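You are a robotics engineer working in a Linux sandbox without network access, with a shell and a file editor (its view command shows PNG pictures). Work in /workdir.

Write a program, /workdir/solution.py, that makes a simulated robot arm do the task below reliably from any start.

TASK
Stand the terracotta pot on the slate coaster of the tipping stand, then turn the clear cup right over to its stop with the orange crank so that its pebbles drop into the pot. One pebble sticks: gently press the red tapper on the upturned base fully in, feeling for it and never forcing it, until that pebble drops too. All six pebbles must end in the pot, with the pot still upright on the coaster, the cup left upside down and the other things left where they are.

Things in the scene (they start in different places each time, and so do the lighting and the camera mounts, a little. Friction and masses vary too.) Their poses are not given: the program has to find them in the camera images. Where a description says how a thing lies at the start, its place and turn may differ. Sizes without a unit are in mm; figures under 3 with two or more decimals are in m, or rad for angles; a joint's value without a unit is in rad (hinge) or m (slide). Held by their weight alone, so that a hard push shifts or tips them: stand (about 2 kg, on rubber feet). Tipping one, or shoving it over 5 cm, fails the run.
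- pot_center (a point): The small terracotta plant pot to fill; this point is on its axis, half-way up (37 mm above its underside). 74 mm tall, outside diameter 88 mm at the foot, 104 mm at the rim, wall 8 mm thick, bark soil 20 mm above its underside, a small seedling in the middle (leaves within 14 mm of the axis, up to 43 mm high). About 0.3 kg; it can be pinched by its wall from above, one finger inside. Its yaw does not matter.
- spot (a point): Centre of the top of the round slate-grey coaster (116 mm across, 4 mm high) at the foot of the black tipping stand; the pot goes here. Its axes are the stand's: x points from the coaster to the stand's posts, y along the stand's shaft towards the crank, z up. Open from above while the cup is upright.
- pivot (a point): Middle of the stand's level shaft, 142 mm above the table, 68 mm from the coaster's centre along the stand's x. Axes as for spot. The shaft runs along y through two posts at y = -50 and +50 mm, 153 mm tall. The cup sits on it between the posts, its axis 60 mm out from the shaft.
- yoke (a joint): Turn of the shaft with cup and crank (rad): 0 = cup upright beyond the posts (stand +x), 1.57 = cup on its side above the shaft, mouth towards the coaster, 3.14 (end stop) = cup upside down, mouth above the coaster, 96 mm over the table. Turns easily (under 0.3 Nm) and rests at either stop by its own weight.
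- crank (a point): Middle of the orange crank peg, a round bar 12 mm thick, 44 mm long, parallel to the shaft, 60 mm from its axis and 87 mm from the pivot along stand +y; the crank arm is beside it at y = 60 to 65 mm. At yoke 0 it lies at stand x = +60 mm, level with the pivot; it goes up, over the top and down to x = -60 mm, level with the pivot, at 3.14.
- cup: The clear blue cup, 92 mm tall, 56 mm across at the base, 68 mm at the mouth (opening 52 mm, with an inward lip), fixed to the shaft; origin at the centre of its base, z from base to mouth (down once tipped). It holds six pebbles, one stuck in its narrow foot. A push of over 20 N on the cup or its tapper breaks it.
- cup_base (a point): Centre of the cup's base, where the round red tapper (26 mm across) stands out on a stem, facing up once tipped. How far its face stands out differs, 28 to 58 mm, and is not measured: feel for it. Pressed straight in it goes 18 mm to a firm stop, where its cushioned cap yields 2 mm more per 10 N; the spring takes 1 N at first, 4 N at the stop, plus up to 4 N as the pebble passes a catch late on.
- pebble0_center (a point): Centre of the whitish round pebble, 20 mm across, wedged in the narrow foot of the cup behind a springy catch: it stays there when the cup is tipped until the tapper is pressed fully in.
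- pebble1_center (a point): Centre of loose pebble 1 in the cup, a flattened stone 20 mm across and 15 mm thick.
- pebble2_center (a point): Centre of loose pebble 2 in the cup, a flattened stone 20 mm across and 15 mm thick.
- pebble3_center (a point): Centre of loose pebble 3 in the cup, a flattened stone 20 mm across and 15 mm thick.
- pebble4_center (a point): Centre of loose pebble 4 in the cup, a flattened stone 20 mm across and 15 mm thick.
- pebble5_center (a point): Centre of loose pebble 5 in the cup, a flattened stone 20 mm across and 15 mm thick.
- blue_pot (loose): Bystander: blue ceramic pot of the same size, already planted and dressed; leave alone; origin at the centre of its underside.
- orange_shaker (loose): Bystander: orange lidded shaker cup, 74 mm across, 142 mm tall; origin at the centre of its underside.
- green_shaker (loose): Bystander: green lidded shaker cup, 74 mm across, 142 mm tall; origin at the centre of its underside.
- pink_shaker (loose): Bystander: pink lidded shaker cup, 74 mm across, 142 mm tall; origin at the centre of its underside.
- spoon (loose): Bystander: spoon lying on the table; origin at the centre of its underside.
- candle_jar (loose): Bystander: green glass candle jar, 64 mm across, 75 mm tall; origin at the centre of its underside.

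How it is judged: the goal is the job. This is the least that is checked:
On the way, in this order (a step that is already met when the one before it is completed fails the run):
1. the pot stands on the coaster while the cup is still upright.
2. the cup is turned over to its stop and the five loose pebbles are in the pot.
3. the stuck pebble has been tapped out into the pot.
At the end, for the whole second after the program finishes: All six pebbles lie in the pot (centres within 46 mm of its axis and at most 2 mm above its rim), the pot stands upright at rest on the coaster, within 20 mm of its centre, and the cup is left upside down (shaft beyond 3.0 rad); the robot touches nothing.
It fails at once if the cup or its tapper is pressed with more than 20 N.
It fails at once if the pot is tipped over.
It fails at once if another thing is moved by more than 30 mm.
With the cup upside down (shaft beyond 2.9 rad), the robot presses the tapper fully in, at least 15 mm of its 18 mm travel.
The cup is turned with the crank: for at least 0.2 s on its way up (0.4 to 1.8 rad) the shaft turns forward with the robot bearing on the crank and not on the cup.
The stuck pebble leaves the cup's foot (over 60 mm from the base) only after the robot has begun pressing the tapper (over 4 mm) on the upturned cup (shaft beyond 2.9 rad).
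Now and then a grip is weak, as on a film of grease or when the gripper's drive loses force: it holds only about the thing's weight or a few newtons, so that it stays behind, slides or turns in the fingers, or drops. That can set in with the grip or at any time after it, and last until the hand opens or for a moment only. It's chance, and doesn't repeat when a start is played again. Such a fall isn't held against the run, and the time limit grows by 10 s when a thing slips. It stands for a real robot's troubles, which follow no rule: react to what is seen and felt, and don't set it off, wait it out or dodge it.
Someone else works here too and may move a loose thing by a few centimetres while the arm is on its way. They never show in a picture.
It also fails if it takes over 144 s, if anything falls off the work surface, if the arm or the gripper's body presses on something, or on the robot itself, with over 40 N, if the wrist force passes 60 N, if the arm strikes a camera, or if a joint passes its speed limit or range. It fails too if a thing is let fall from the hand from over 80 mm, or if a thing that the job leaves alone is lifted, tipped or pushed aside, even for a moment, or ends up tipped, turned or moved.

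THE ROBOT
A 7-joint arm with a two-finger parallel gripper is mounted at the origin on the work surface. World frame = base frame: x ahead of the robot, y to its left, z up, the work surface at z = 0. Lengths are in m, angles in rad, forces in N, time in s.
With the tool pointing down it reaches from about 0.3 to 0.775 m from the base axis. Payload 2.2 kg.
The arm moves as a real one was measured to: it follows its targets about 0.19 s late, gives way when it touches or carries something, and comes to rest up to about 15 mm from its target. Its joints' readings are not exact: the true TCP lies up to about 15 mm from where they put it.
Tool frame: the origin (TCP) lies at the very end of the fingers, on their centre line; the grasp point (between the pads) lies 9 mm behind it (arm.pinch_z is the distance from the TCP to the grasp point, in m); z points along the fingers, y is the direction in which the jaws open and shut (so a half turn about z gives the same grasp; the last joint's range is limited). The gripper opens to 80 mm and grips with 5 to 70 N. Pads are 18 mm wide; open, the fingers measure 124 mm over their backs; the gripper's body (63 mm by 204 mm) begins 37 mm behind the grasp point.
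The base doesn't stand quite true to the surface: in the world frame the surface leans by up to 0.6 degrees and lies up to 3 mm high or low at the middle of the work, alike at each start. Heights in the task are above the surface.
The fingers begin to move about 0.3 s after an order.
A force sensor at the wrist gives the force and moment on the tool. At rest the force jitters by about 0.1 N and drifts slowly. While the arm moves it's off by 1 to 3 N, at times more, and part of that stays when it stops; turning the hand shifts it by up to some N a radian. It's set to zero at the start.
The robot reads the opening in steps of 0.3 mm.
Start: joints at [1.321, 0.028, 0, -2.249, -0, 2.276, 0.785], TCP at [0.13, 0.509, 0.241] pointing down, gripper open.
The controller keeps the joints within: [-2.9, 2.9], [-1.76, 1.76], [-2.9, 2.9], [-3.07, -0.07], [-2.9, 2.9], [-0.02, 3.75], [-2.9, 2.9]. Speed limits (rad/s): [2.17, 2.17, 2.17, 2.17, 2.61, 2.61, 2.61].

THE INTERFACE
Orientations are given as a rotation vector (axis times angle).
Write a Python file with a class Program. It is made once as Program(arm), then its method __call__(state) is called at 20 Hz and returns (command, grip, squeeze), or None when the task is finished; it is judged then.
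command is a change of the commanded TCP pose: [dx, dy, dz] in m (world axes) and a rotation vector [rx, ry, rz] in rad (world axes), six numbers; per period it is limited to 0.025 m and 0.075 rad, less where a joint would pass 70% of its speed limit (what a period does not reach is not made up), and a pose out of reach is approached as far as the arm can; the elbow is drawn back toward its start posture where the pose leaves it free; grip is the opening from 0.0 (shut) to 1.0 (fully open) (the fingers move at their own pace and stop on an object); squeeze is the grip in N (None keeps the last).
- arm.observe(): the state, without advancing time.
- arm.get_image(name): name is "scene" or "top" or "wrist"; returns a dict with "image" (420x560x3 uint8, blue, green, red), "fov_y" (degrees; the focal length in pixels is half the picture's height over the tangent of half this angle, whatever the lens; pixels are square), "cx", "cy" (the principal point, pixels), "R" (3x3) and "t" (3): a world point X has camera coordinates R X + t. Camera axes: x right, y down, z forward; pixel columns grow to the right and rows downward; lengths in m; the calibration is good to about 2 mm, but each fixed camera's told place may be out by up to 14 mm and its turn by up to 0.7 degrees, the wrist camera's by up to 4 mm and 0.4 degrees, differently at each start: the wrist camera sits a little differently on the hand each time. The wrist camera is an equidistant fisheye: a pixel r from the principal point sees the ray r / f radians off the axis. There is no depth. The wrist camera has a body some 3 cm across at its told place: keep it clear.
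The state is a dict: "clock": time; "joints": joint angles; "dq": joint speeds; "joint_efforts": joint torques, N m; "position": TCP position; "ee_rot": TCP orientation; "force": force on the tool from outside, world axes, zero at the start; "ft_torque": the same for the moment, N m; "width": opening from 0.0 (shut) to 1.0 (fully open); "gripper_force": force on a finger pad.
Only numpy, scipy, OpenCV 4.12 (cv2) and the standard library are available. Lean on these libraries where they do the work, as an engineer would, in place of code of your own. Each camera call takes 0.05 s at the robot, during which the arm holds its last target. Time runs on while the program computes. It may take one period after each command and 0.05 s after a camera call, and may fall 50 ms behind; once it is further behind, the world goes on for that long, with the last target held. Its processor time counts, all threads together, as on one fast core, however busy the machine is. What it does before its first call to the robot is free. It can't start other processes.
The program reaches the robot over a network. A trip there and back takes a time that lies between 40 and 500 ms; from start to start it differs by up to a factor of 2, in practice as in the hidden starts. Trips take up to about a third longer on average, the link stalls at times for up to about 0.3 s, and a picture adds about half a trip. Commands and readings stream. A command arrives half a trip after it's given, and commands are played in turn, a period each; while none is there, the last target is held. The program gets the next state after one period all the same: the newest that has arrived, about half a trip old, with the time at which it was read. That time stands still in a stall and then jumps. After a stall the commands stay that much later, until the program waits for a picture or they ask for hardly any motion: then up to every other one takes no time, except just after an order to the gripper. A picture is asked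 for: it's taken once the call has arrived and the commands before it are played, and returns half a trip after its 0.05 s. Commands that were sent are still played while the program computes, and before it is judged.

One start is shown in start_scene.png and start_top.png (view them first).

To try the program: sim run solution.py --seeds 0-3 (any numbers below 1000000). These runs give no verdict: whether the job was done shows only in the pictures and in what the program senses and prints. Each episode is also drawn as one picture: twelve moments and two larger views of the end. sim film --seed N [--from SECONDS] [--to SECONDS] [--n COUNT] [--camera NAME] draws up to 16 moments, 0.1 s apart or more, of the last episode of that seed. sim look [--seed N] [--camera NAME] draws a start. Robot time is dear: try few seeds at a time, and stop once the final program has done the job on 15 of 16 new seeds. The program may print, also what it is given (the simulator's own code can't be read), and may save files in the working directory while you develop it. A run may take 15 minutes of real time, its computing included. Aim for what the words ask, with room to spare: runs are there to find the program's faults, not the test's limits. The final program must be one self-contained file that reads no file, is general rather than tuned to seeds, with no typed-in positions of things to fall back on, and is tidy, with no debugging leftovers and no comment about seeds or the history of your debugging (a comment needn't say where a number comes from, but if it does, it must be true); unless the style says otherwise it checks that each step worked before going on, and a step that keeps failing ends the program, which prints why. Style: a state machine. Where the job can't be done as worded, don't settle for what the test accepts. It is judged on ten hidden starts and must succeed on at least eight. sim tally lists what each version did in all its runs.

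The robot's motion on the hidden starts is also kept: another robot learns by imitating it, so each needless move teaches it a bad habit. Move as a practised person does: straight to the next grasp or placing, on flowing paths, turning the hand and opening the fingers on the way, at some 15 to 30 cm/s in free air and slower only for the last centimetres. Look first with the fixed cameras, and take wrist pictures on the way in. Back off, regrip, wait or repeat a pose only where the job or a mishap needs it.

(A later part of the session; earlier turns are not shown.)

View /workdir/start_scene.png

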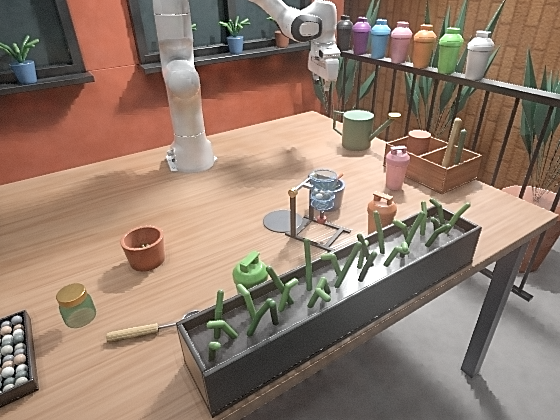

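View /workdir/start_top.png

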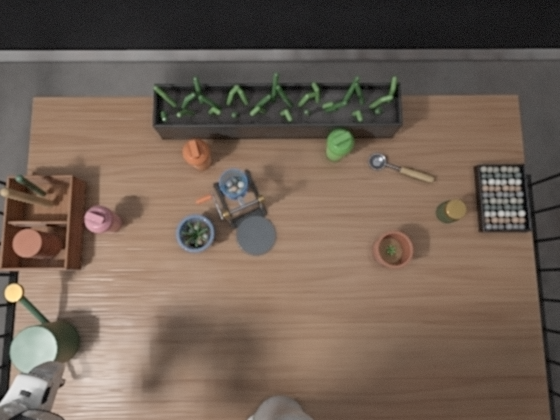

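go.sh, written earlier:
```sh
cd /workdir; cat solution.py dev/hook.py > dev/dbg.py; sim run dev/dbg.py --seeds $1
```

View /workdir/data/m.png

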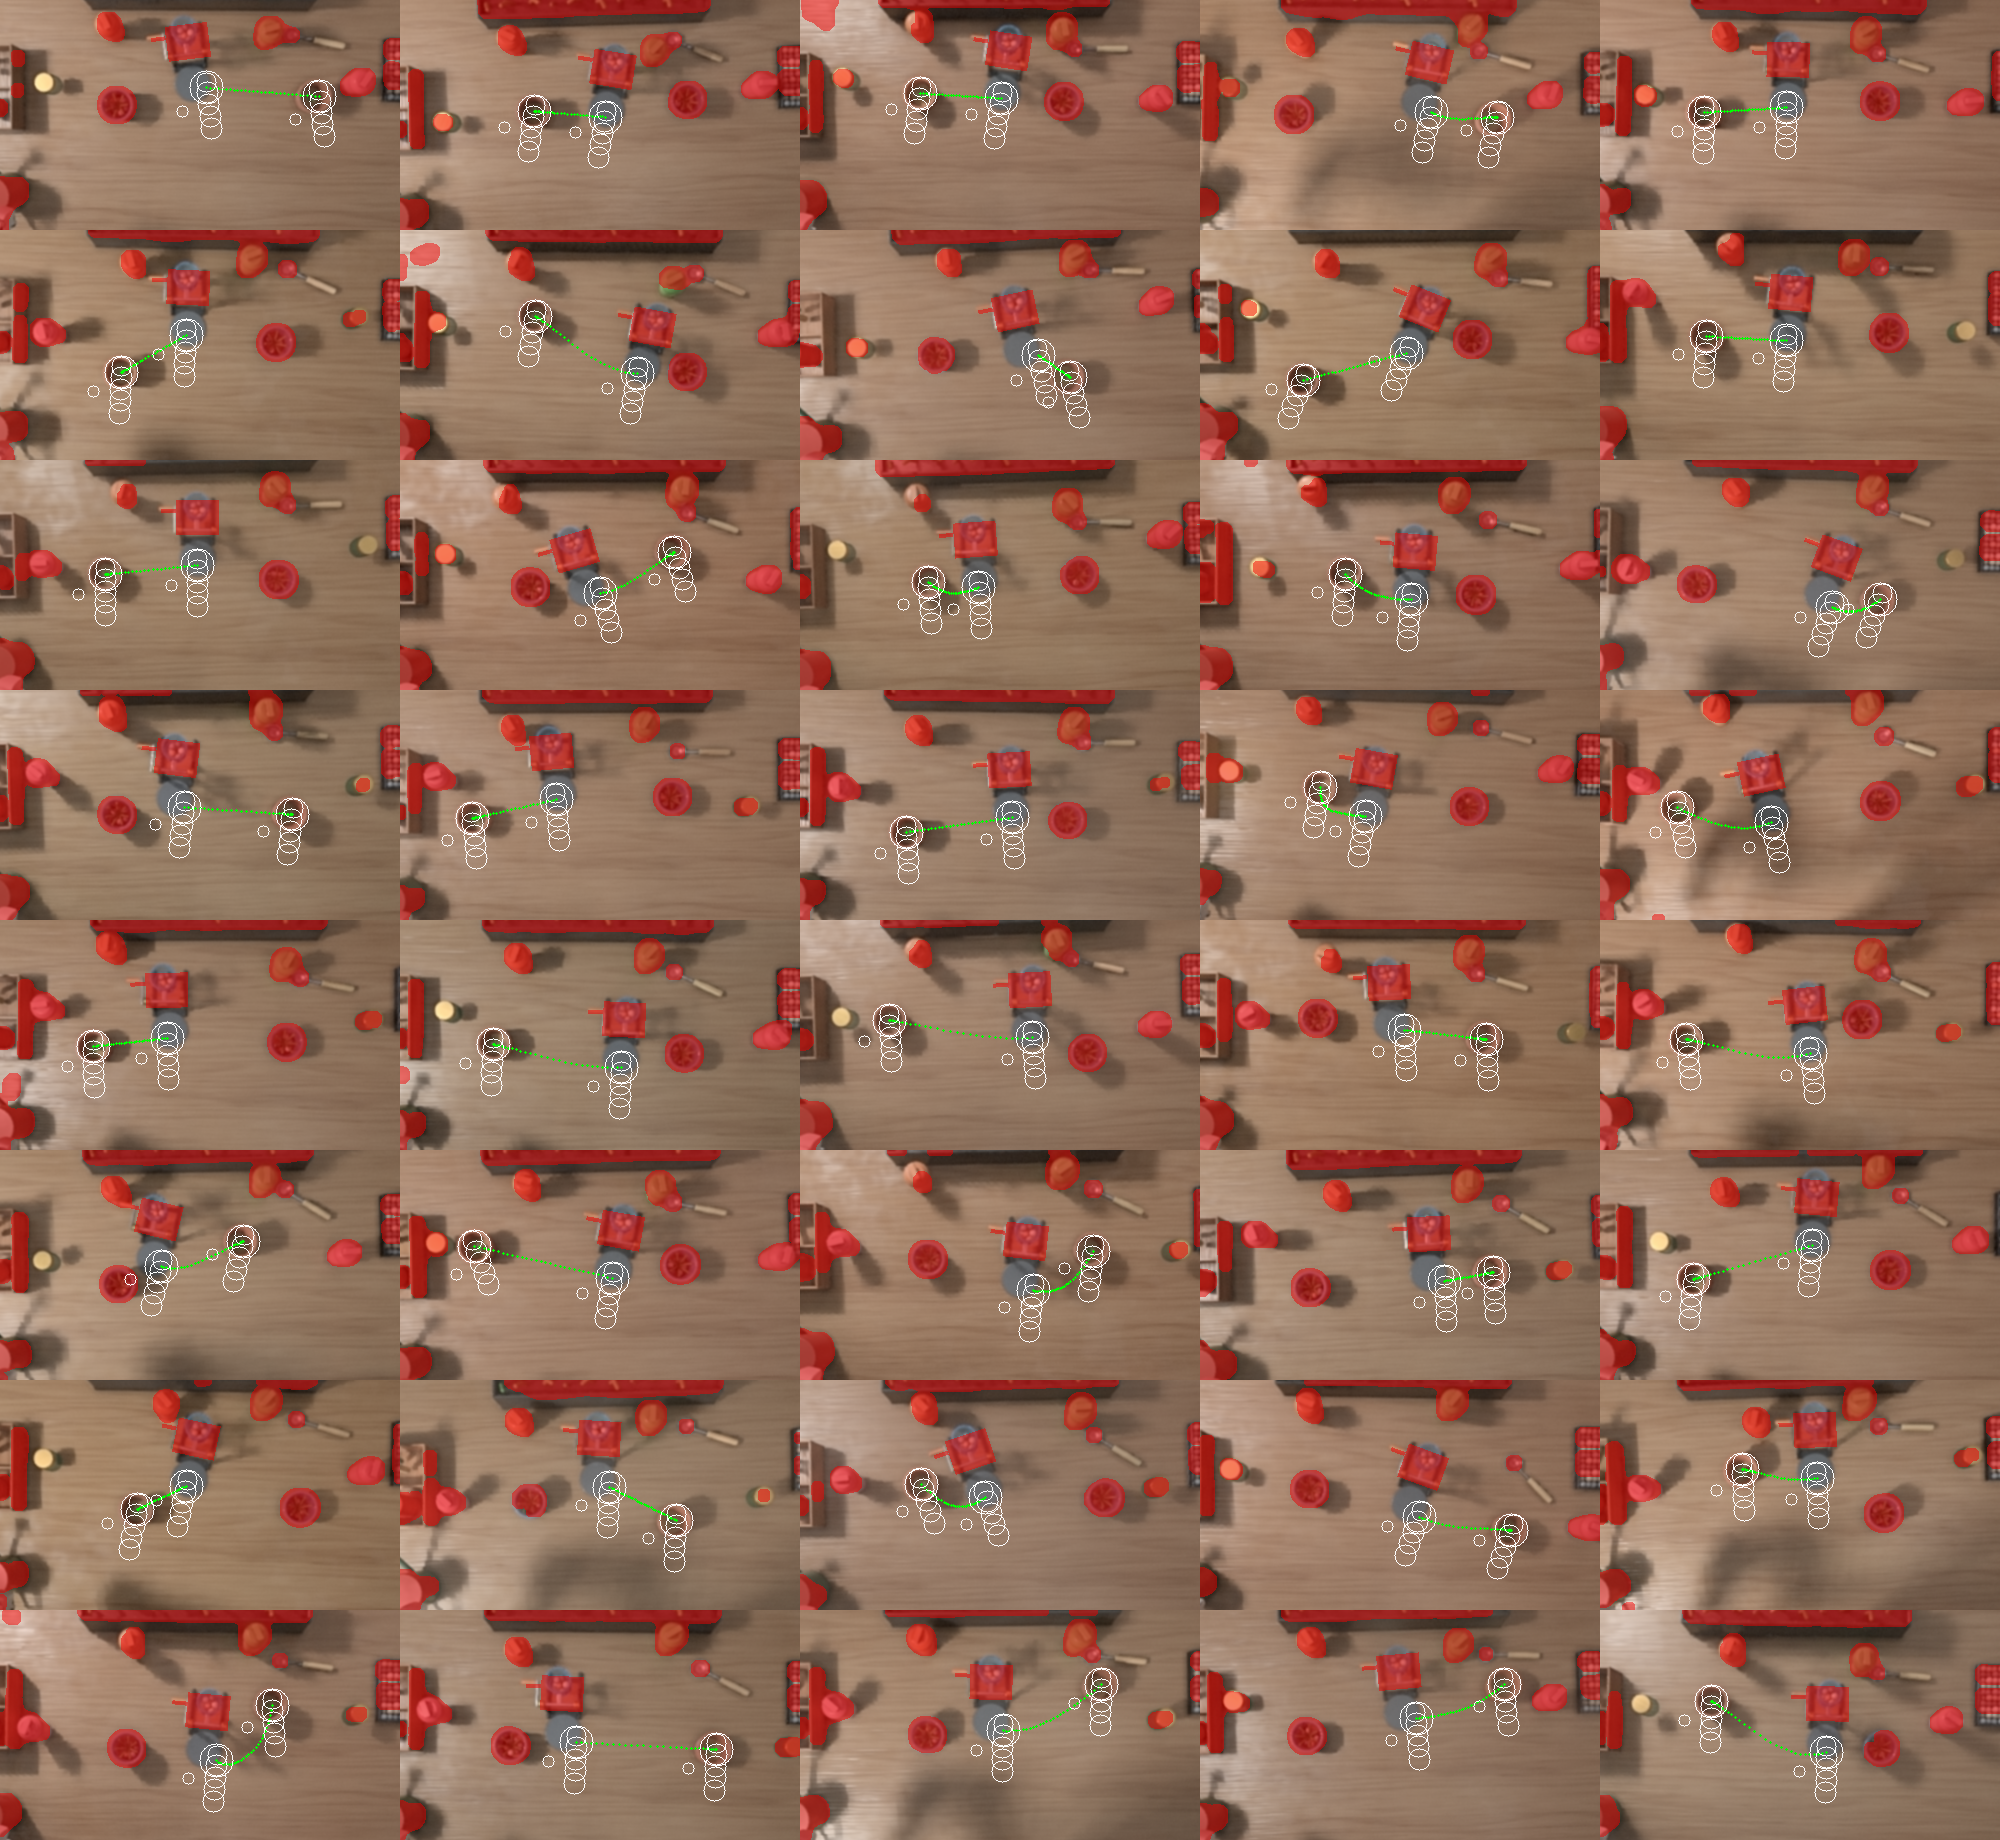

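```bash
cd /workdir; bash dev/go.sh 19; python3 dev/show.py -1 3
```

View /workdir/data/m.png

```text
seed 19: ran (31.0 s)
  peaks (forces smoothed over 0.04 s; joint_speed as a share of its limit): {'wrist_N': 10.39, 'joint_speed': 0.44}
  printed:
    17.9 s: the peg slipped
    24.4 s: the peg slipped
    25.8 s: the crank's peg is not in view
    26.6 s: the crank's peg is not in view
    27.5 s: the crank's peg is not in view
    27.5 s: reach_crank keeps failing (the crank's peg is not in view)
    Stopped: reach_crank keeps failing (the crank's peg is not in view)
    /workdir/data/run_1799216570479.pkl survey@0.0 reach_pot@0.0 grasp_pot@3.7 carry_pot@5.7 aim_pot@7.6 place_pot@8.3 reach_crank@10.5 grasp_crank@12.9 turn_crank@15.2 reach_crank@17.9 grasp_crank@19.2 turn_crank@21.5 reach_crank@24.4 reach_crank@25.8 reach_crank@26.6 reach_crank@27.5 None@28.2
seed 19 drawn, picture: /workdir/pics/film_4_19.png
1 run
0 survey [565.3 136.6  -0.0] from [567.0 138.0   0.0] yaw 5.5 [-0.0 -0.0] sup 0.80 n 137
1 survey [-0.8 -1.3  0.5] from [-1.0 -1.0  0.0] yaw -0.1 [ 0.2 -0.0] sup 0.80 n 45
2 reach_pot [476.6 381.5   4.0] from [474.0 384.0   8.0] yaw -0.0 [ 0.8 -0.9] sup 0.86 n 101
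3 aim_pot [528.4 139.9  29.3] from [525.5 141.9  33.5] yaw -0.0 [-0.1  0.6] sup 0.89 n 48
3 aim_pot [560.4 120.5   3.6] from [562.7 121.0   4.0] yaw 2.9 [-0.0 -0.0] sup 0.93 n 26
4 reach_crank [564.0 112.8  11.2] from [560.4 108.5   7.6] yaw -0.0 [ 0.5 -0.1] sup 0.89 n 85
4 reach_crank [564.1 115.8  14.7] from [560.4 116.5   3.6] yaw 3.3 [-1.2 -2.0] sup 0.84 n 97
4 reach_crank [564.3 115.8  14.8] from [564.1 115.8  14.7] yaw 3.3 [-1.2 -2.0] sup 0.69 n 33
5 reach_crank [564.5 111.1  12.5] from [564.4 108.5   7.6] yaw -0.0 [ 0.6 -0.2] sup 0.94 n 88
5 reach_crank [563.6 113.3  13.1] from [559.3 114.8  16.9] yaw 3.4 [-1.2 -1.6] sup 0.85 n 99
5 reach_crank [563.4 113.6  13.4] from [563.6 113.3  13.1] yaw 3.3 [-1.2 -1.6] sup 0.62 n 30
6 reach_crank [563.5 110.4  10.4] from [560.4 108.5   7.6] yaw -0.0 [ 0.4 -0.6] sup 0.82 n 75
6 reach_crank [564.1 115.1  15.5] from [563.3 116.5  14.9] yaw 2.9 [1.0 0.2] sup 0.63 n 73
6 reach_crank [564.1 110.3  15.8] from [564.1 115.1  15.5] yaw 2.9 [1.0 0.2] sup 0.38 n 18
7 reach_crank [564.0 112.9  14.1] from [560.4 108.5   7.6] yaw -0.0 [0.3 0.4] sup 0.69 n 66
7 reach_crank [560.0 111.7   4.5] from [559.3 116.5  14.9] yaw 3.3 [ 0.3 -1.0] sup 0.65 n 73
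7 reach_crank [560.1 105.1   5.1] from [560.0 111.7   4.5] yaw 3.2 [ 0.3 -1.0] sup 0.29 n 14
8 reach_crank [563.1 106.9   8.0] from [560.4 108.5   7.6] yaw -0.0 [0.5 1.2] sup 0.52 n 49
8 reach_crank [560.1 112.0   5.2] from [559.3 116.5  14.9] yaw 3.2 [ 0.7 -1.1] sup 0.63 n 73
8 reach_crank [560.1 105.6   5.7] from [560.1 112.0   5.2] yaw 3.1 [ 0.7 -1.1] sup 0.29 n 14
0 0.00 reach_pot [132.0 508.3 242.1] pos [130.6 508.9 242.0] e [0.0 0.0 0.0] tr [0.0 0.0 0.0] F [0.0 0.0 0.0] w 80.0 g 0 d 8.0
3 1.18 reach_pot [144.7 502.7 243.2] pos [130.6 508.9 242.0] e [-0.0  0.0 -0.0] tr [ 0.0 -0.0  0.0] F [-0.0  0.1  0.0] w 80.0 g 0 d 8.0
6 1.41 reach_pot [171.5 491.1 245.2] pos [130.6 508.9 242.0] e [-0.0  0.0  0.0] tr [ 0.0 -0.0  0.0] F [0.2 0.0 0.1] w 80.0 g 0 d 8.0
9 1.52 reach_pot [208.7 475.0 247.3] pos [130.6 508.9 242.0] e [-1.5  0.7 -0.1] tr [ 0.0 -0.0  0.0] F [-0.1 -0.0  0.0] w 80.0 g 0 d 8.0
12 1.68 reach_pot [246.5 458.6 248.8] pos [131.4 508.7 242.0] e [-10.4   4.6  -0.9] tr [-0.0 -0.0  0.0] F [-0.5 -0.1 -0.1] w 80.0 g 0 d 8.0
15 1.81 reach_pot [284.2 442.2 249.7] pos [138.0 506.3 242.3] e [-25.3  11.6  -2.2] tr [-0.0 -0.1  0.0] F [-0.5 -0.2 -0.8] w 79.7 g 0 d 8.3
18 1.99 reach_pot [322.0 425.8 250.0] pos [165.5 495.6 244.2] e [-18.4   9.8  -1.7] tr [-0.0 -0.1  0.0] F [-0.9  1.5 -0.0] w 64.4 g 0 d 9.2
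21 2.13 reach_pot [359.6 409.5 246.1] pos [199.4 481.3 246.5] e [-7.3  5.5 -0.5] tr [-0.0 -0.1  0.0] F [-0.0  1.3  0.2] w 50.3 g 0 d 9.6
24 2.31 reach_pot [392.4 395.3 231.0] pos [245.7 459.8 249.4] e [-9.7  5.0  0.5] tr [-0.0 -0.1  0.0] F [ 0.8 -0.1  0.2] w 37.0 g 0 d 9.5
27 2.44 reach_pot [414.2 385.8 205.5] pos [278.9 442.6 250.4] e [-13.9   4.1   0.8] tr [-0.0 -0.1  0.0] F [-0.3 -0.2 -0.7] w 36.0 g 0 d 9.3
30 2.44 reach_pot [425.8 380.8 171.1] pos [278.9 442.6 250.4] e [-51.5  20.5   2.1] tr [-0.0 -0.1  0.0] F [-0.3 -0.2 -0.7] w 36.0 g 0 d 9.3
33 2.74 reach_pot [428.3 379.7 147.1] pos [347.3 404.0 252.1] e [-18.8  -2.7  12.1] tr [-0.0 -0.1  0.0] F [ 0.7 -0.1  0.3] w 36.0 g 0 d 9.4
36 2.87 reach_pot [428.5 379.6 138.0] pos [372.5 391.9 245.9] e [-21.9  -2.5  23.9] tr [-0.0 -0.1  0.0] F [ 1.8 -0.8 -0.1] w 36.0 g 0 d 9.4
39 3.82 grasp_pot [426.1 377.7 129.9] pos [428.0 373.6 134.4] e [  1.4  -6.8 -14.4] tr [0.7 1.9 0.0] F [ 0.1  0.4 -0.2] w 36.0 g 0 d 9.4
42 3.97 grasp_pot [424.3 375.5 109.7] pos [429.3 374.5 135.7] e [  2.6  -5.9 -13.2] tr [0.4 2.9 0.6] F [-0.2  0.5 -0.2] w 36.0 g 0 d 9.4
45 4.12 grasp_pot [426.6 375.7  88.2] pos [429.5 374.4 135.8] e [  2.9  -6.0 -13.0] tr [-0.2  3.4  2.8] F [-0.2  0.5 -0.2] w 36.0 g 0 d 9.4
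48 4.24 grasp_pot [428.3 375.9  72.6] pos [429.5 374.5 135.8] e [ 2.7 -4.6 -2.5] tr [-0.9  4.0  2.7] F [-0.1  0.3 -0.3] w 36.0 g 0 d 9.4
51 4.42 grasp_pot [429.0 375.9  65.4] pos [428.2 375.9 133.6] e [ 3.0 -1.1 10.5] tr [-1.3  4.1  2.7] F [-0.1  0.7  1.2] w 36.0 g 0 d 9.4
54 4.54 grasp_pot [429.8 376.0  58.3] pos [426.5 376.6 124.8] e [ 1.2  0.4 14.3] tr [-1.3  4.0  2.7] F [-0.3  0.7  0.7] w 36.0 g 0 d 9.8
57 4.72 grasp_pot [429.9 376.0  57.0] pos [425.3 376.0 101.2] e [-1.4  0.0 10.3] tr [-1.3  4.0  2.7] F [-0.3  0.2  0.2] w 36.0 g 0 d 10.3
60 4.88 grasp_pot [429.9 376.0  57.0] pos [426.1 375.5  82.8] e [-1.9 -0.4  5.9] tr [-1.3  4.0  2.7] F [-0.5  0.1 -1.0] w 36.0 g 0 d 10.3
63 4.95 grasp_pot [429.9 376.0  57.0] pos [426.7 375.7  76.1] e [-2.1 -0.2  8.8] tr [-1.3  4.0  2.7] F [-0.2 -0.2 -0.9] w 36.0 g 0 d 10.3
66 5.14 grasp_pot [429.9 376.0  57.0] pos [428.5 376.8  66.0] e [-1.1  0.8  5.2] tr [-1.3  4.0  2.7] F [ 0.2  0.3 -0.2] w 36.0 g 0 d 10.3
69 5.28 grasp_pot [429.9 376.0  57.0] pos [429.3 377.2  61.9] e [-0.5  1.2  3.6] tr [-1.3  4.0  2.7] F [-0.0  0.3 -0.1] w 36.0 g 0 d 10.3
72 5.40 grasp_pot [429.9 376.0  57.0] pos [429.7 377.5  60.5] e [-0.2  1.5  3.1] tr [-1.3  4.0  2.7] F [ 0.2  0.2 -0.3] w 36.0 g 0 d 10.3
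75 5.62 grasp_pot [429.9 376.0  57.0] pos [430.0 378.1  60.7] e [0.1 2.1 3.6] tr [-1.3  4.0  2.7] F [ 0.1  0.2 -0.3] w 17.9 g 0 d 10.3
78 5.75 carry_pot [429.9 376.0  61.4] pos [430.1 378.8  60.8] e [0.2 2.8 3.8] tr [-1.3  4.0  2.7] F [-0.3 -0.1  0.4] w 9.1 g 57 d 10.3
81 5.89 carry_pot [429.9 376.0  78.4] pos [430.1 378.9  60.8] e [0.1 2.8 3.8] tr [-1.3  4.0  2.7] F [-0.6 -0.1  0.6] w 9.1 g 57 d 10.3
84 6.06 carry_pot [430.2 374.8  86.0] pos [430.1 378.9  60.7] e [0.1 2.9 3.8] tr [-1.3  4.0  2.7] F [-0.8 -0.3  1.0] w 9.1 g 58 d 10.3
87 6.22 carry_pot [433.6 359.9  88.3] pos [430.1 379.0  60.7] e [0.2 3.0 3.3] tr [-1.3  4.0  2.7] F [-0.9 -0.5  1.3] w 9.1 g 58 d 10.3
90 6.38 carry_pot [439.8 332.2  88.6] pos [430.3 379.1  61.0] e [ 0.3  3.0 -3.4] tr [-1.3  4.0  2.7] F [ 0.5 -0.6 -0.7] w 9.1 g 57 d 10.3
93 6.47 carry_pot [446.3 303.2  88.6] pos [430.5 379.1  63.4] e [  0.5   3.0 -13.0] tr [-1.3  4.0  2.7] F [ 0.0  0.4 -3.5] w 9.1 g 57 d 10.3
96 6.65 carry_pot [452.9 274.2  88.6] pos [430.3 379.3  75.6] e [-0.5  7.2 -7.8] tr [-1.3  4.0  2.7] F [ 0.3  0.3 -2.6] w 9.1 g 57 d 10.3
99 6.77 carry_pot [459.4 245.2  88.6] pos [430.9 378.1  83.6] e [-3.3 21.2 -3.2] tr [-1.3  4.0  2.7] F [ 0.2  1.4 -2.0] w 9.1 g 57 d 10.3
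102 6.97 carry_pot [465.9 216.1  88.6] pos [435.7 354.3  86.8] e [-2.0 12.9 -0.9] tr [-1.3  4.0  2.7] F [ 0.4  0.9 -2.7] w 9.1 g 57 d 11.0
105 7.12 carry_pot [472.4 187.1  88.6] pos [444.3 323.1  85.6] e [ 0.6  8.3 -2.7] tr [-1.3  4.0  2.7] F [-0.4  0.6 -1.9] w 9.1 g 57 d 11.0
108 7.25 carry_pot [479.0 158.1  88.6] pos [451.6 294.2  84.8] e [ 1.6  7.6 -3.7] tr [-1.3  4.0  2.7] F [ 0.2 -0.4 -3.3] w 9.1 g 57 d 11.0
111 7.38 carry_pot [484.3 134.3  88.6] pos [457.4 267.1  84.7] e [ 0.9  9.2 -3.8] tr [-1.3  4.0  2.7] F [ 0.0  0.5 -2.0] w 9.1 g 57 d 10.8
114 7.56 carry_pot [486.4 125.2  88.6] pos [463.9 233.4  85.2] e [ 0.9  4.4 -3.4] tr [-1.3  4.0  2.7] F [-0.0 -0.0 -3.1] w 9.1 g 57 d 10.6
117 8.40 place_pot [494.9 123.3  88.5] pos [485.2 122.2  87.2] e [  1.3 -13.7  -1.4] tr [-1.3  4.0  2.7] F [-0.0  0.3 -2.9] w 9.1 g 57 d 10.6
120 8.53 place_pot [509.0 120.0  87.6] pos [484.7 123.9  87.2] e [  0.8 -12.1  -1.4] tr [-1.3  4.0  2.7] F [ 0.2  0.3 -2.8] w 9.1 g 57 d 10.6
123 8.70 place_pot [516.9 118.2  84.5] pos [484.7 124.2  87.2] e [  0.7 -11.8  -1.4] tr [-1.3  4.0  2.7] F [-0.1  0.2 -2.7] w 9.1 g 57 d 10.6
126 8.83 place_pot [516.9 118.2  76.1] pos [484.7 124.2  87.2] e [-0.4 -8.5 -1.4] tr [-1.3  4.0  2.7] F [-0.1  0.2 -2.8] w 9.1 g 57 d 10.6
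129 9.00 place_pot [516.9 118.2  68.8] pos [487.0 124.3  88.1] e [-5.2 -2.0 -0.4] tr [-1.3  4.0  2.7] F [-1.1  0.3 -2.6] w 9.1 g 57 d 10.6
132 9.12 place_pot [516.9 118.2  62.7] pos [495.1 123.3  89.2] e [-8.8  1.3  1.4] tr [-1.3  4.0  2.7] F [-1.0  0.3 -2.7] w 9.1 g 57 d 10.6
135 9.31 place_pot [516.9 118.2  61.5] pos [510.7 118.9  87.7] e [-1.6 -0.6  2.6] tr [-1.3  4.0  2.7] F [ 0.4  0.4 -2.6] w 9.1 g 57 d 10.6
138 9.43 place_pot [516.9 118.2  60.3] pos [513.7 117.3  82.8] e [-1.6 -1.3  3.9] tr [-1.3  4.0  2.7] F [ 0.6  0.1 -2.6] w 9.1 g 57 d 10.6
141 9.58 place_pot [516.9 118.2  59.1] pos [513.5 117.8  73.8] e [-2.9 -0.5  1.9] tr [-1.3  4.0  2.7] F [ 0.0  0.2 -2.8] w 9.1 g 57 d 10.6
144 9.75 place_pot [516.9 118.2  58.7] pos [512.6 119.2  65.5] e [-4.2  1.0 -0.4] tr [-1.3  4.0  2.7] F [-11.2  -2.9  16.2] w 9.1 g 58 d 10.6
147 9.91 place_pot [516.9 118.2  58.7] pos [513.3 119.5  65.9] e [-3.6  1.3  2.9] tr [-1.3  4.0  2.7] F [-3.1 -0.6  2.8] w 9.1 g 58 d 10.6
150 10.06 place_pot [516.9 118.2  58.7] pos [513.4 119.6  65.8] e [-3.5  1.5  4.7] tr [-1.3  4.0  2.7] F [-3.2 -0.3  2.6] w 9.1 g 58 d 10.6
153 10.17 place_pot [516.9 118.2  58.7] pos [513.5 119.7  65.8] e [-3.5  1.6  6.1] tr [-1.3  4.0  2.7] F [-3.1 -0.5  2.7] w 9.1 g 58 d 10.6
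156 10.36 place_pot [516.9 118.2  58.7] pos [513.6 119.9  65.8] e [-3.4  1.7  6.7] tr [-1.3  4.0  2.7] F [-3.7 -0.5  3.2] w 9.1 g 58 d 10.6
159 10.43 place_pot [516.9 118.2  58.7] pos [513.6 119.9  65.7] e [-3.4  1.7  6.9] tr [-1.3  4.0  2.7] F [-3.5 -0.7  3.5] w 9.1 g 58 d 10.6
162 10.65 reach_crank [516.9 118.2  68.0] pos [515.1 120.5  63.6] e [-1.9  2.3  4.8] tr [-0.5  3.3  0.8] F [ 0.1  0.4 -0.3] w 26.1 g 0 d 10.6
165 10.81 reach_crank [516.9 118.2  93.0] pos [515.7 120.6  62.2] e [-1.2  2.4  3.5] tr [-0.3  2.6  0.1] F [-0.3  0.4 -0.4] w 29.9 g 0 d 10.6
168 10.96 reach_crank [516.9 118.2 132.2] pos [516.0 120.7  62.1] e [-0.9  2.5  3.4] tr [-0.3  2.2 -0.2] F [-0.1  0.2 -0.3] w 29.9 g 0 d 10.6
171 11.11 reach_crank [516.9 118.2 170.3] pos [516.2 120.8  62.1] e [-0.8  2.6  3.0] tr [-0.4  1.9 -0.4] F [-0.0  0.3 -0.2] w 29.9 g 0 d 10.6
174 11.25 reach_crank [517.1 118.3 193.5] pos [517.0 120.7  63.3] e [ 0.1  2.6 -3.0] tr [-0.6  1.7 -0.4] F [-0.0  0.2 -0.6] w 29.9 g 0 d 10.6
177 11.36 reach_crank [526.4 123.7 207.9] pos [516.7 120.8  69.5] e [ -0.3   2.6 -16.4] tr [-0.7  1.6 -0.4] F [ 0.1  0.7 -1.3] w 29.9 g 0 d 10.8
180 11.54 reach_crank [552.5 139.0 218.4] pos [517.0 122.1 102.2] e [  0.0   3.9 -16.2] tr [-0.7  1.6 -0.4] F [ 0.2  0.3 -0.9] w 29.9 g 0 d 11.0
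183 11.68 reach_crank [588.3 160.0 223.1] pos [518.1 123.0 140.2] e [  1.1   4.8 -13.5] tr [-0.7  1.6 -0.4] F [-0.1  0.8 -0.5] w 29.9 g 0 d 11.0
186 11.86 reach_crank [622.1 179.8 224.1] pos [516.7 122.8 186.6] e [-1.9  3.6 -0.8] tr [-0.7  1.6 -0.4] F [-0.3 -0.3  0.3] w 29.9 g 0 d 10.4
189 11.92 reach_crank [643.6 192.5 223.8] pos [516.4 122.7 196.4] e [-13.5  -3.1  -7.6] tr [-0.7  1.6 -0.4] F [-0.7 -0.1  0.7] w 29.9 g 0 d 10.2
192 12.15 reach_crank [651.7 197.2 223.6] pos [532.8 130.6 221.4] e [-21.6  -9.5   6.4] tr [-0.7  1.6 -0.4] F [-0.8 -0.3 -0.0] w 29.9 g 0 d 10.4
195 12.99 grasp_crank [659.1 201.6 221.9] pos [650.4 195.6 221.6] e [ 9.0  4.5 -1.8] tr [-0.8  1.7  0.0] F [ 0.3  0.5 -0.7] w 29.9 g 0 d 10.4
198 13.15 grasp_crank [675.6 211.3 214.7] pos [651.9 196.1 221.5] e [10.5  4.9 -2.0] tr [-1.5  1.6  0.6] F [-0.0  0.1 -0.3] w 29.9 g 0 d 10.4
201 13.34 grasp_crank [681.9 215.1 202.6] pos [652.3 196.3 222.5] e [10.9  5.1 -0.9] tr [-3.5  0.5  0.6] F [ 0.2  0.2 -0.2] w 29.9 g 0 d 10.4
204 13.48 grasp_crank [681.9 215.1 182.9] pos [652.6 196.4 222.8] e [ 4.6  1.4 -0.5] tr [-4.3  0.3  0.5] F [-0.4  0.1 -0.3] w 29.9 g 0 d 10.4
207 13.64 grasp_crank [681.9 215.1 170.9] pos [656.7 199.1 223.9] e [-3.0 -2.8  3.0] tr [-4.4  0.4 -0.1] F [-0.5 -0.3  0.0] w 29.9 g 0 d 10.4
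210 13.75 grasp_crank [681.9 215.1 163.7] pos [663.2 203.7 223.1] e [-9.4 -5.9  9.4] tr [-4.5  0.2 -1.0] F [-0.6  0.5  0.3] w 29.9 g 0 d 10.4
213 13.87 grasp_crank [681.9 215.1 156.4] pos [671.3 209.2 217.1] e [-7.4 -4.1 15.7] tr [-4.5 -0.0 -1.2] F [0.6 0.7 0.7] w 29.9 g 0 d 10.4
216 14.05 grasp_crank [681.9 215.1 149.2] pos [675.0 211.9 195.8] e [-5.9 -2.6 10.5] tr [-3.2  0.4 -0.6] F [ 0.4  0.3 -0.5] w 29.9 g 0 d 10.4
219 14.17 grasp_crank [681.9 215.1 147.9] pos [676.2 212.4 181.4] e [-5.4 -2.5  7.5] tr [-2.8  0.6 -0.5] F [ 0.1  0.0 -1.0] w 29.9 g 0 d 10.4
222 14.39 grasp_crank [681.9 215.1 147.9] pos [677.0 213.2 165.4] e [-4.8 -1.9  0.2] tr [-2.8  0.6 -0.5] F [ 0.1 -0.3 -0.3] w 29.9 g 0 d 10.4
225 14.53 grasp_crank [681.9 215.1 147.9] pos [677.0 213.5 160.0] e [-4.8 -1.6  2.6] tr [-2.8  0.6 -0.5] F [-0.2  0.1  0.1] w 29.9 g 0 d 10.4
228 14.69 grasp_crank [681.9 215.1 147.9] pos [676.9 213.8 153.5] e [-5.0 -1.3  2.1] tr [-2.8  0.6 -0.5] F [-0.2  0.2 -0.2] w 29.9 g 0 d 10.4
231 14.79 grasp_crank [681.9 215.1 147.9] pos [676.6 213.8 149.9] e [-5.3 -1.3  0.8] tr [-2.8  0.6 -0.5] F [-0.2  0.0 -0.2] w 29.9 g 0 d 10.4
234 14.97 grasp_crank [681.9 215.1 147.9] pos [676.6 213.9 147.8] e [-5.3 -1.2 -0.5] tr [-2.8  0.6 -0.5] F [-0.0  0.4 -0.3] w 28.4 g 0 d 10.4
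237 15.14 grasp_crank [681.9 215.1 147.9] pos [680.1 214.5 148.6] e [-1.8 -0.6  0.5] tr [-2.8  0.6 -0.5] F [ 6.5  1.4 -2.9] w 12.8 g 3 d 10.4
240 15.28 turn_crank [681.8 215.1 151.7] pos [681.0 214.6 147.9] e [-0.9 -0.5 -0.0] tr [-2.8  0.6 -0.5] F [-1.0 -0.3  1.7] w 11.3 g 15 d 10.4
243 15.44 turn_crank [680.7 215.1 159.8] pos [681.0 214.6 147.9] e [-0.9 -0.5 -0.0] tr [-2.8  0.6 -0.5] F [-1.1 -0.6  1.5] w 11.3 g 15 d 10.4
246 15.57 turn_crank [677.8 214.9 169.9] pos [681.0 214.6 147.9] e [-0.9 -0.5 -0.0] tr [-2.8  0.6 -0.5] F [-1.0 -0.8  1.3] w 11.3 g 15 d 10.4
249 15.74 turn_crank [673.1 214.6 179.2] pos [681.0 214.6 147.9] e [-0.9 -0.5 -0.8] tr [-2.8  0.6 -0.5] F [-1.0 -0.7  1.3] w 11.3 g 15 d 10.4
252 15.86 turn_crank [666.9 214.2 187.7] pos [680.9 214.6 148.2] e [-0.8 -0.5 -4.4] tr [-2.8  0.6 -0.5] F [ 2.6  0.0 -2.6] w 11.3 g 15 d 10.4
255 16.04 turn_crank [659.3 213.8 194.9] pos [680.9 214.6 150.8] e [ 0.5 -0.5 -9.3] tr [-2.8  0.6 -0.5] F [ 2.5  0.2 -5.8] w 11.3 g 15 d 10.4
258 16.15 turn_crank [650.6 213.3 200.7] pos [680.7 214.5 153.4] e [  3.2  -0.3 -15.7] tr [-2.8  0.6 -0.5] F [ 2.3  0.3 -6.2] w 11.3 g 15 d 10.4
261 16.32 turn_crank [641.0 212.7 204.8] pos [679.6 214.4 161.4] e [  6.6  -0.2 -16.6] tr [-2.8  0.6 -0.5] F [ 3.2  0.6 -5.5] w 11.3 g 15 d 10.4
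264 16.48 turn_crank [630.8 212.1 207.3] pos [676.8 214.3 171.9] e [  9.7   0.0 -14.5] tr [-2.8  0.6 -0.5] F [ 3.0  0.4 -4.4] w 10.8 g 15 d 10.4
267 16.63 turn_crank [620.4 211.5 207.9] pos [671.6 214.1 183.1] e [ 11.9   0.3 -10.5] tr [-2.8  0.6 -0.5] F [ 3.6  0.5 -3.6] w 10.1 g 14 d 10.4
270 16.79 turn_crank [610.2 210.9 206.7] pos [664.2 213.8 193.3] e [13.0  0.5 -6.1] tr [-2.8  0.6 -0.5] F [ 3.8  0.5 -1.5] w 8.8 g 13 d 10.4
273 16.87 turn_crank [603.4 210.5 204.9] pos [660.0 213.7 197.6] e [18.2  0.9 -6.1] tr [-2.8  0.6 -0.5] F [ 3.3  0.7 -1.5] w 8.3 g 12 d 10.4
276 17.07 turn_crank [603.4 210.5 204.9] pos [647.4 213.3 208.3] e [15.6  1.1  2.0] tr [-2.8  0.6 -0.5] F [2.6 0.6 2.0] w 2.8 g 0 d 10.4
279 17.20 turn_crank [603.4 210.5 204.9] pos [635.0 212.4 209.9] e [13.5  0.8  2.8] tr [-2.8  0.6 -0.5] F [ 0.2  0.3 -0.4] w 0.5 g 0 d 10.4
282 17.39 turn_crank [603.4 210.5 204.9] pos [617.7 211.7 206.8] e [5.6 0.6 0.4] tr [-2.8  0.6 -0.5] F [-0.9  0.3 -0.8] w 0.5 g 0 d 10.4
285 17.50 turn_crank [603.4 210.5 204.9] pos [610.3 211.1 205.0] e [ 3.9  0.4 -0.4] tr [-2.8  0.6 -0.5] F [-0.4  0.3 -0.4] w 0.5 g 0 d 10.4
288 17.66 turn_crank [603.4 210.5 204.9] pos [603.5 210.1 203.9] e [-0.9 -0.5 -1.2] tr [-2.8  0.6 -0.5] F [-0.2  0.1 -0.8] w 0.5 g 0 d 10.4
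291 17.84 turn_crank [603.4 210.5 204.9] pos [601.5 209.5 204.5] e [-2.3 -1.1 -0.5] tr [-2.8  0.6 -0.5] F [ 0.0  0.1 -0.2] w 7.3 g 0 d 10.4
294 17.99 reach_crank [604.3 210.3 214.1] pos [601.3 209.4 204.7] e [-2.2 -1.2 -0.3] tr [-2.4  1.1 -0.4] F [ 0.1  0.0 -0.3] w 21.9 g 0 d 10.4
297 18.14 reach_crank [613.8 207.4 230.5] pos [601.3 209.4 204.6] e [-2.1 -1.2 -0.4] tr [-1.7  1.3 -0.3] F [ 0.1  0.1 -0.3] w 29.7 g 0 d 10.4
300 18.26 reach_crank [635.0 200.8 237.4] pos [601.4 209.4 204.6] e [-2.1 -1.1 -0.4] tr [-1.3  1.5 -0.2] F [-0.0 -0.1 -0.4] w 29.9 g 0 d 10.4
303 18.44 reach_crank [648.7 196.6 237.0] pos [601.4 209.4 204.7] e [-2.1 -1.1 -1.8] tr [-1.1  1.6 -0.2] F [ 0.0  0.2 -0.7] w 29.9 g 0 d 10.4
306 19.27 grasp_crank [653.4 198.0 234.6] pos [648.2 194.7 237.0] e [ 6.8 -4.2  1.4] tr [-0.8  2.2 -0.3] F [ 0.4  0.6 -0.5] w 29.9 g 0 d 10.4
309 19.41 grasp_crank [667.2 205.1 224.1] pos [649.6 195.1 234.9] e [ 8.1 -3.7 -0.7] tr [-0.9  2.5  0.5] F [ 0.1  0.6 -0.1] w 29.9 g 0 d 10.4
312 19.59 grasp_crank [680.3 211.9 208.0] pos [650.1 195.3 235.7] e [ 8.7 -3.5  0.1] tr [-3.0  3.2  0.4] F [0.1 0.4 0.1] w 29.9 g 0 d 10.4
315 19.75 grasp_crank [682.0 212.8 190.8] pos [650.3 195.4 236.2] e [ 6.0 -2.9  0.4] tr [-4.4  3.6  0.1] F [-0.3  0.3  0.1] w 29.9 g 0 d 10.4
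318 19.88 grasp_crank [682.0 212.8 172.5] pos [651.0 195.7 236.2] e [-2.6 -4.1  3.5] tr [-4.5  3.9 -0.3] F [-0.3  0.1  0.3] w 29.9 g 0 d 10.4
321 20.01 grasp_crank [682.0 212.8 164.6] pos [655.8 198.3 234.2] e [-6.3 -5.0  7.4] tr [-4.7  4.2 -0.7] F [-0.4 -0.7  1.0] w 29.9 g 0 d 10.7
324 20.17 grasp_crank [682.0 212.8 157.2] pos [666.6 206.0 223.6] e [-7.4 -2.9  9.8] tr [-4.7  4.2 -0.7] F [0.8 0.3 0.6] w 29.9 g 0 d 11.2
327 20.33 grasp_crank [682.0 212.8 149.7] pos [673.0 212.1 201.7] e [-6.3  0.6  4.2] tr [-3.1  3.2  0.1] F [0.3 1.1 0.4] w 29.9 g 0 d 11.2
330 20.48 grasp_crank [682.0 212.8 145.9] pos [675.3 213.6 180.0] e [-5.7  1.3 -0.8] tr [-2.4  3.1  0.3] F [ 0.7  0.7 -0.6] w 29.9 g 0 d 11.0
333 20.62 grasp_crank [682.0 212.8 145.9] pos [676.2 213.8 166.8] e [-5.5  1.2 -3.0] tr [-2.4  3.1  0.3] F [-0.1  0.9 -0.8] w 29.9 g 0 d 11.0
336 20.77 grasp_crank [682.0 212.8 145.9] pos [676.8 214.0 159.2] e [-5.1  1.3 -1.9] tr [-2.4  3.1  0.3] F [ 0.1  0.3 -0.3] w 29.9 g 0 d 11.0
339 20.93 grasp_crank [682.0 212.8 145.9] pos [677.2 214.1 154.1] e [-4.7  1.4  0.9] tr [-2.4  3.1  0.3] F [0.1 0.1 0.2] w 29.9 g 0 d 11.0
342 21.09 grasp_crank [682.0 212.8 145.9] pos [677.3 214.1 148.8] e [-4.6  1.4  0.3] tr [-2.4  3.1  0.3] F [ 0.3 -0.1  0.0] w 29.9 g 0 d 11.0
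345 21.22 grasp_crank [682.0 212.8 145.9] pos [677.2 214.1 146.8] e [-4.7  1.4  0.0] tr [-2.4  3.1  0.3] F [-0.1  0.3 -0.5] w 29.9 g 0 d 11.0
348 21.36 grasp_crank [682.0 212.8 145.9] pos [677.3 214.1 146.7] e [-4.7  1.4  0.5] tr [-2.4  3.1  0.3] F [ 0.2  0.3 -0.3] w 20.1 g 0 d 11.0
351 21.48 turn_crank [682.0 212.8 146.7] pos [680.4 214.5 146.8] e [-1.6  1.8  0.8] tr [-2.4  3.1  0.3] F [ 1.3  1.0 -1.6] w 11.3 g 15 d 11.0
354 21.68 turn_crank [681.7 212.7 151.9] pos [680.3 214.6 146.6] e [-1.7  1.8  0.7] tr [-2.4  3.1  0.3] F [1.2 0.2 0.3] w 11.3 g 15 d 11.0
357 21.84 turn_crank [680.0 212.7 161.2] pos [680.3 214.6 146.6] e [-1.7  1.8  0.7] tr [-2.4  3.1  0.3] F [ 1.3  0.3 -0.0] w 11.3 g 15 d 11.0
360 21.98 turn_crank [676.4 212.4 171.1] pos [680.3 214.6 146.6] e [-1.7  1.8  0.7] tr [-2.4  3.1  0.3] F [1.2 0.5 0.0] w 11.3 g 15 d 11.0
363 22.14 turn_crank [671.2 212.1 180.2] pos [680.3 214.6 146.6] e [-1.6  1.9 -0.0] tr [-2.4  3.1  0.3] F [ 1.1  0.1 -0.3] w 11.3 g 15 d 11.0
366 22.27 turn_crank [664.5 211.8 188.2] pos [680.3 214.6 146.9] e [-1.4  1.9 -3.7] tr [-2.4  3.1  0.3] F [ 2.4  0.4 -3.3] w 11.3 g 15 d 11.0
369 22.44 turn_crank [656.5 211.3 195.0] pos [680.3 214.6 149.9] e [-0.1  1.9 -8.1] tr [-2.4  3.1  0.3] F [ 2.9  0.1 -6.1] w 11.3 g 15 d 11.0
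372 22.58 turn_crank [647.5 210.8 200.2] pos [679.8 214.5 155.8] e [  2.3   2.0 -11.2] tr [-2.4  3.1  0.3] F [ 2.4  0.8 -5.8] w 11.3 g 15 d 11.0
375 22.71 turn_crank [637.7 210.2 203.8] pos [678.4 214.4 163.1] e [  5.4   2.2 -13.0] tr [-2.4  3.1  0.3] F [ 3.2  0.6 -5.7] w 11.3 g 15 d 11.0
378 22.84 turn_crank [627.4 209.6 205.7] pos [675.8 214.3 171.7] e [  8.7   2.4 -12.7] tr [-2.4  3.1  0.3] F [ 3.5  0.9 -5.0] w 11.3 g 15 d 11.0
381 23.03 turn_crank [616.9 209.0 205.7] pos [669.4 214.1 184.3] e [ 9.7  2.6 -7.3] tr [-2.4  3.1  0.3] F [ 4.1  0.6 -3.4] w 10.8 g 15 d 11.0
384 23.19 turn_crank [607.6 208.5 204.1] pos [661.7 213.8 194.2] e [10.6  2.8 -3.2] tr [-2.4  3.1  0.3] F [ 5.1  0.9 -1.8] w 10.1 g 14 d 11.0
387 23.34 turn_crank [601.6 208.1 202.3] pos [652.6 213.4 202.2] e [10.8  3.0  0.5] tr [-2.4  3.1  0.3] F [4.4 1.1 0.0] w 8.8 g 13 d 11.0
390 23.49 turn_crank [597.9 207.9 200.8] pos [642.5 213.1 208.0] e [10.7  3.2  3.7] tr [-2.4  3.1  0.3] F [4.1 0.4 1.4] w 7.5 g 12 d 11.0
393 23.61 turn_crank [597.9 207.9 200.8] pos [634.6 212.9 211.3] e [13.1  3.6  6.2] tr [-2.4  3.1  0.3] F [3.2 0.0 2.5] w 6.0 g 10 d 11.0
396 23.78 turn_crank [597.9 207.9 200.8] pos [621.1 212.1 213.9] e [9.0 3.4 9.5] tr [-2.4  3.1  0.3] F [ 2.7 -0.4  6.7] w 0.5 g 4 d 11.0
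399 23.89 turn_crank [597.9 207.9 200.8] pos [614.5 211.8 214.3] e [ 9.6  3.5 11.5] tr [-2.4  3.1  0.3] F [2.2 0.9 5.0] w 0.5 g 3 d 11.0
402 24.07 turn_crank [597.9 207.9 200.8] pos [605.0 211.5 213.7] e [ 4.7  3.4 12.2] tr [-2.4  3.1  0.3] F [0.8 0.6 5.1] w 0.5 g 3 d 11.0
405 24.24 turn_crank [597.9 207.9 200.8] pos [599.8 211.2 212.8] e [ 1.1  3.3 11.8] tr [-2.4  3.1  0.3] F [-0.5  0.8  5.9] w 0.8 g 3 d 11.0
408 24.38 reach_crank [597.9 207.9 202.1] pos [597.5 211.1 213.3] e [-0.6  3.2 12.4] tr [-2.2  2.9 -0.4] F [-2.0  0.2  6.3] w 11.3 g 3 d 11.0
411 24.54 reach_crank [600.2 207.3 215.3] pos [596.5 211.1 214.1] e [-1.5  3.2 13.3] tr [-1.7  2.4 -2.5] F [-0.8  0.3  6.0] w 27.2 g 3 d 11.0
414 24.68 reach_crank [612.8 203.9 230.0] pos [596.6 211.1 214.2] e [-1.3  3.2 13.4] tr [-1.6  1.9 -4.7] F [-0.6  0.1  5.7] w 29.9 g 3 d 11.0
417 24.84 reach_crank [635.8 197.7 235.4] pos [596.6 211.1 214.2] e [-1.3  3.2 13.5] tr [-1.5  1.4 -6.9] F [-0.5  0.1  6.0] w 29.9 g 3 d 11.0
420 24.94 reach_crank [648.8 194.2 235.0] pos [596.6 211.1 214.2] e [-1.3  3.2 11.9] tr [-1.3  0.9 -8.4] F [-0.6  0.1  5.8] w 29.9 g 3 d 11.0
423 25.83 reach_crank [650.0 193.9 237.2] pos [648.3 191.7 225.5] e [ 6.8 -4.5 -8.2] tr [-1.5  1.2 -7.0] F [ 0.2 -0.0 -0.4] w 29.9 g 0 d 11.0
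426 25.96 reach_crank [650.0 193.9 234.9] pos [649.4 192.1 224.6] e [ 8.0 -4.1 -9.2] tr [-1.7  1.7 -4.8] F [-0.1  0.0 -0.3] w 29.9 g 0 d 11.0
429 26.74 reach_crank [650.0 193.9 237.2] pos [651.0 192.6 227.7] e [ 2.4 -1.7 -7.9] tr [-2.0  2.1 -2.6] F [ 0.1  0.1 -0.1] w 29.9 g 0 d 11.0
432 27.52 reach_crank [650.0 193.9 236.2] pos [650.8 193.2 232.9] e [ 1.0 -0.8 -3.0] tr [-2.2  2.3 -1.0] F [0.3 0.2 0.0] w 29.9 g 0 d 11.0
435 27.70 reach_crank [650.0 193.9 250.0] pos [650.7 193.2 232.9] e [ 1.0 -0.7 -3.0] tr [-2.5  2.6 -0.2] F [ 0.5  0.2 -0.2] w 29.9 g 0 d 11.0
438 27.84 reach_crank [650.0 193.9 277.0] pos [650.7 193.2 232.9] e [ 1.0 -0.7 -3.0] tr [-2.7  2.7  0.6] F [ 0.3  0.3 -0.6] w 29.9 g 0 d 11.0
441 27.99 reach_crank [650.0 193.9 295.7] pos [650.7 193.2 232.9] e [ 1.0 -0.7 -3.0] tr [-2.9  2.8  1.1] F [ 0.0  0.1 -0.2] w 29.9 g 0 d 11.0
444 28.16 None [650.0 193.9 300.0] pos [650.2 193.1 233.6] e [ 0.3 -0.8 -2.4] tr [-2.9  2.9  1.3] F [ 0.3 -0.2 -0.9] w 29.9 g 0 d 11.0
```

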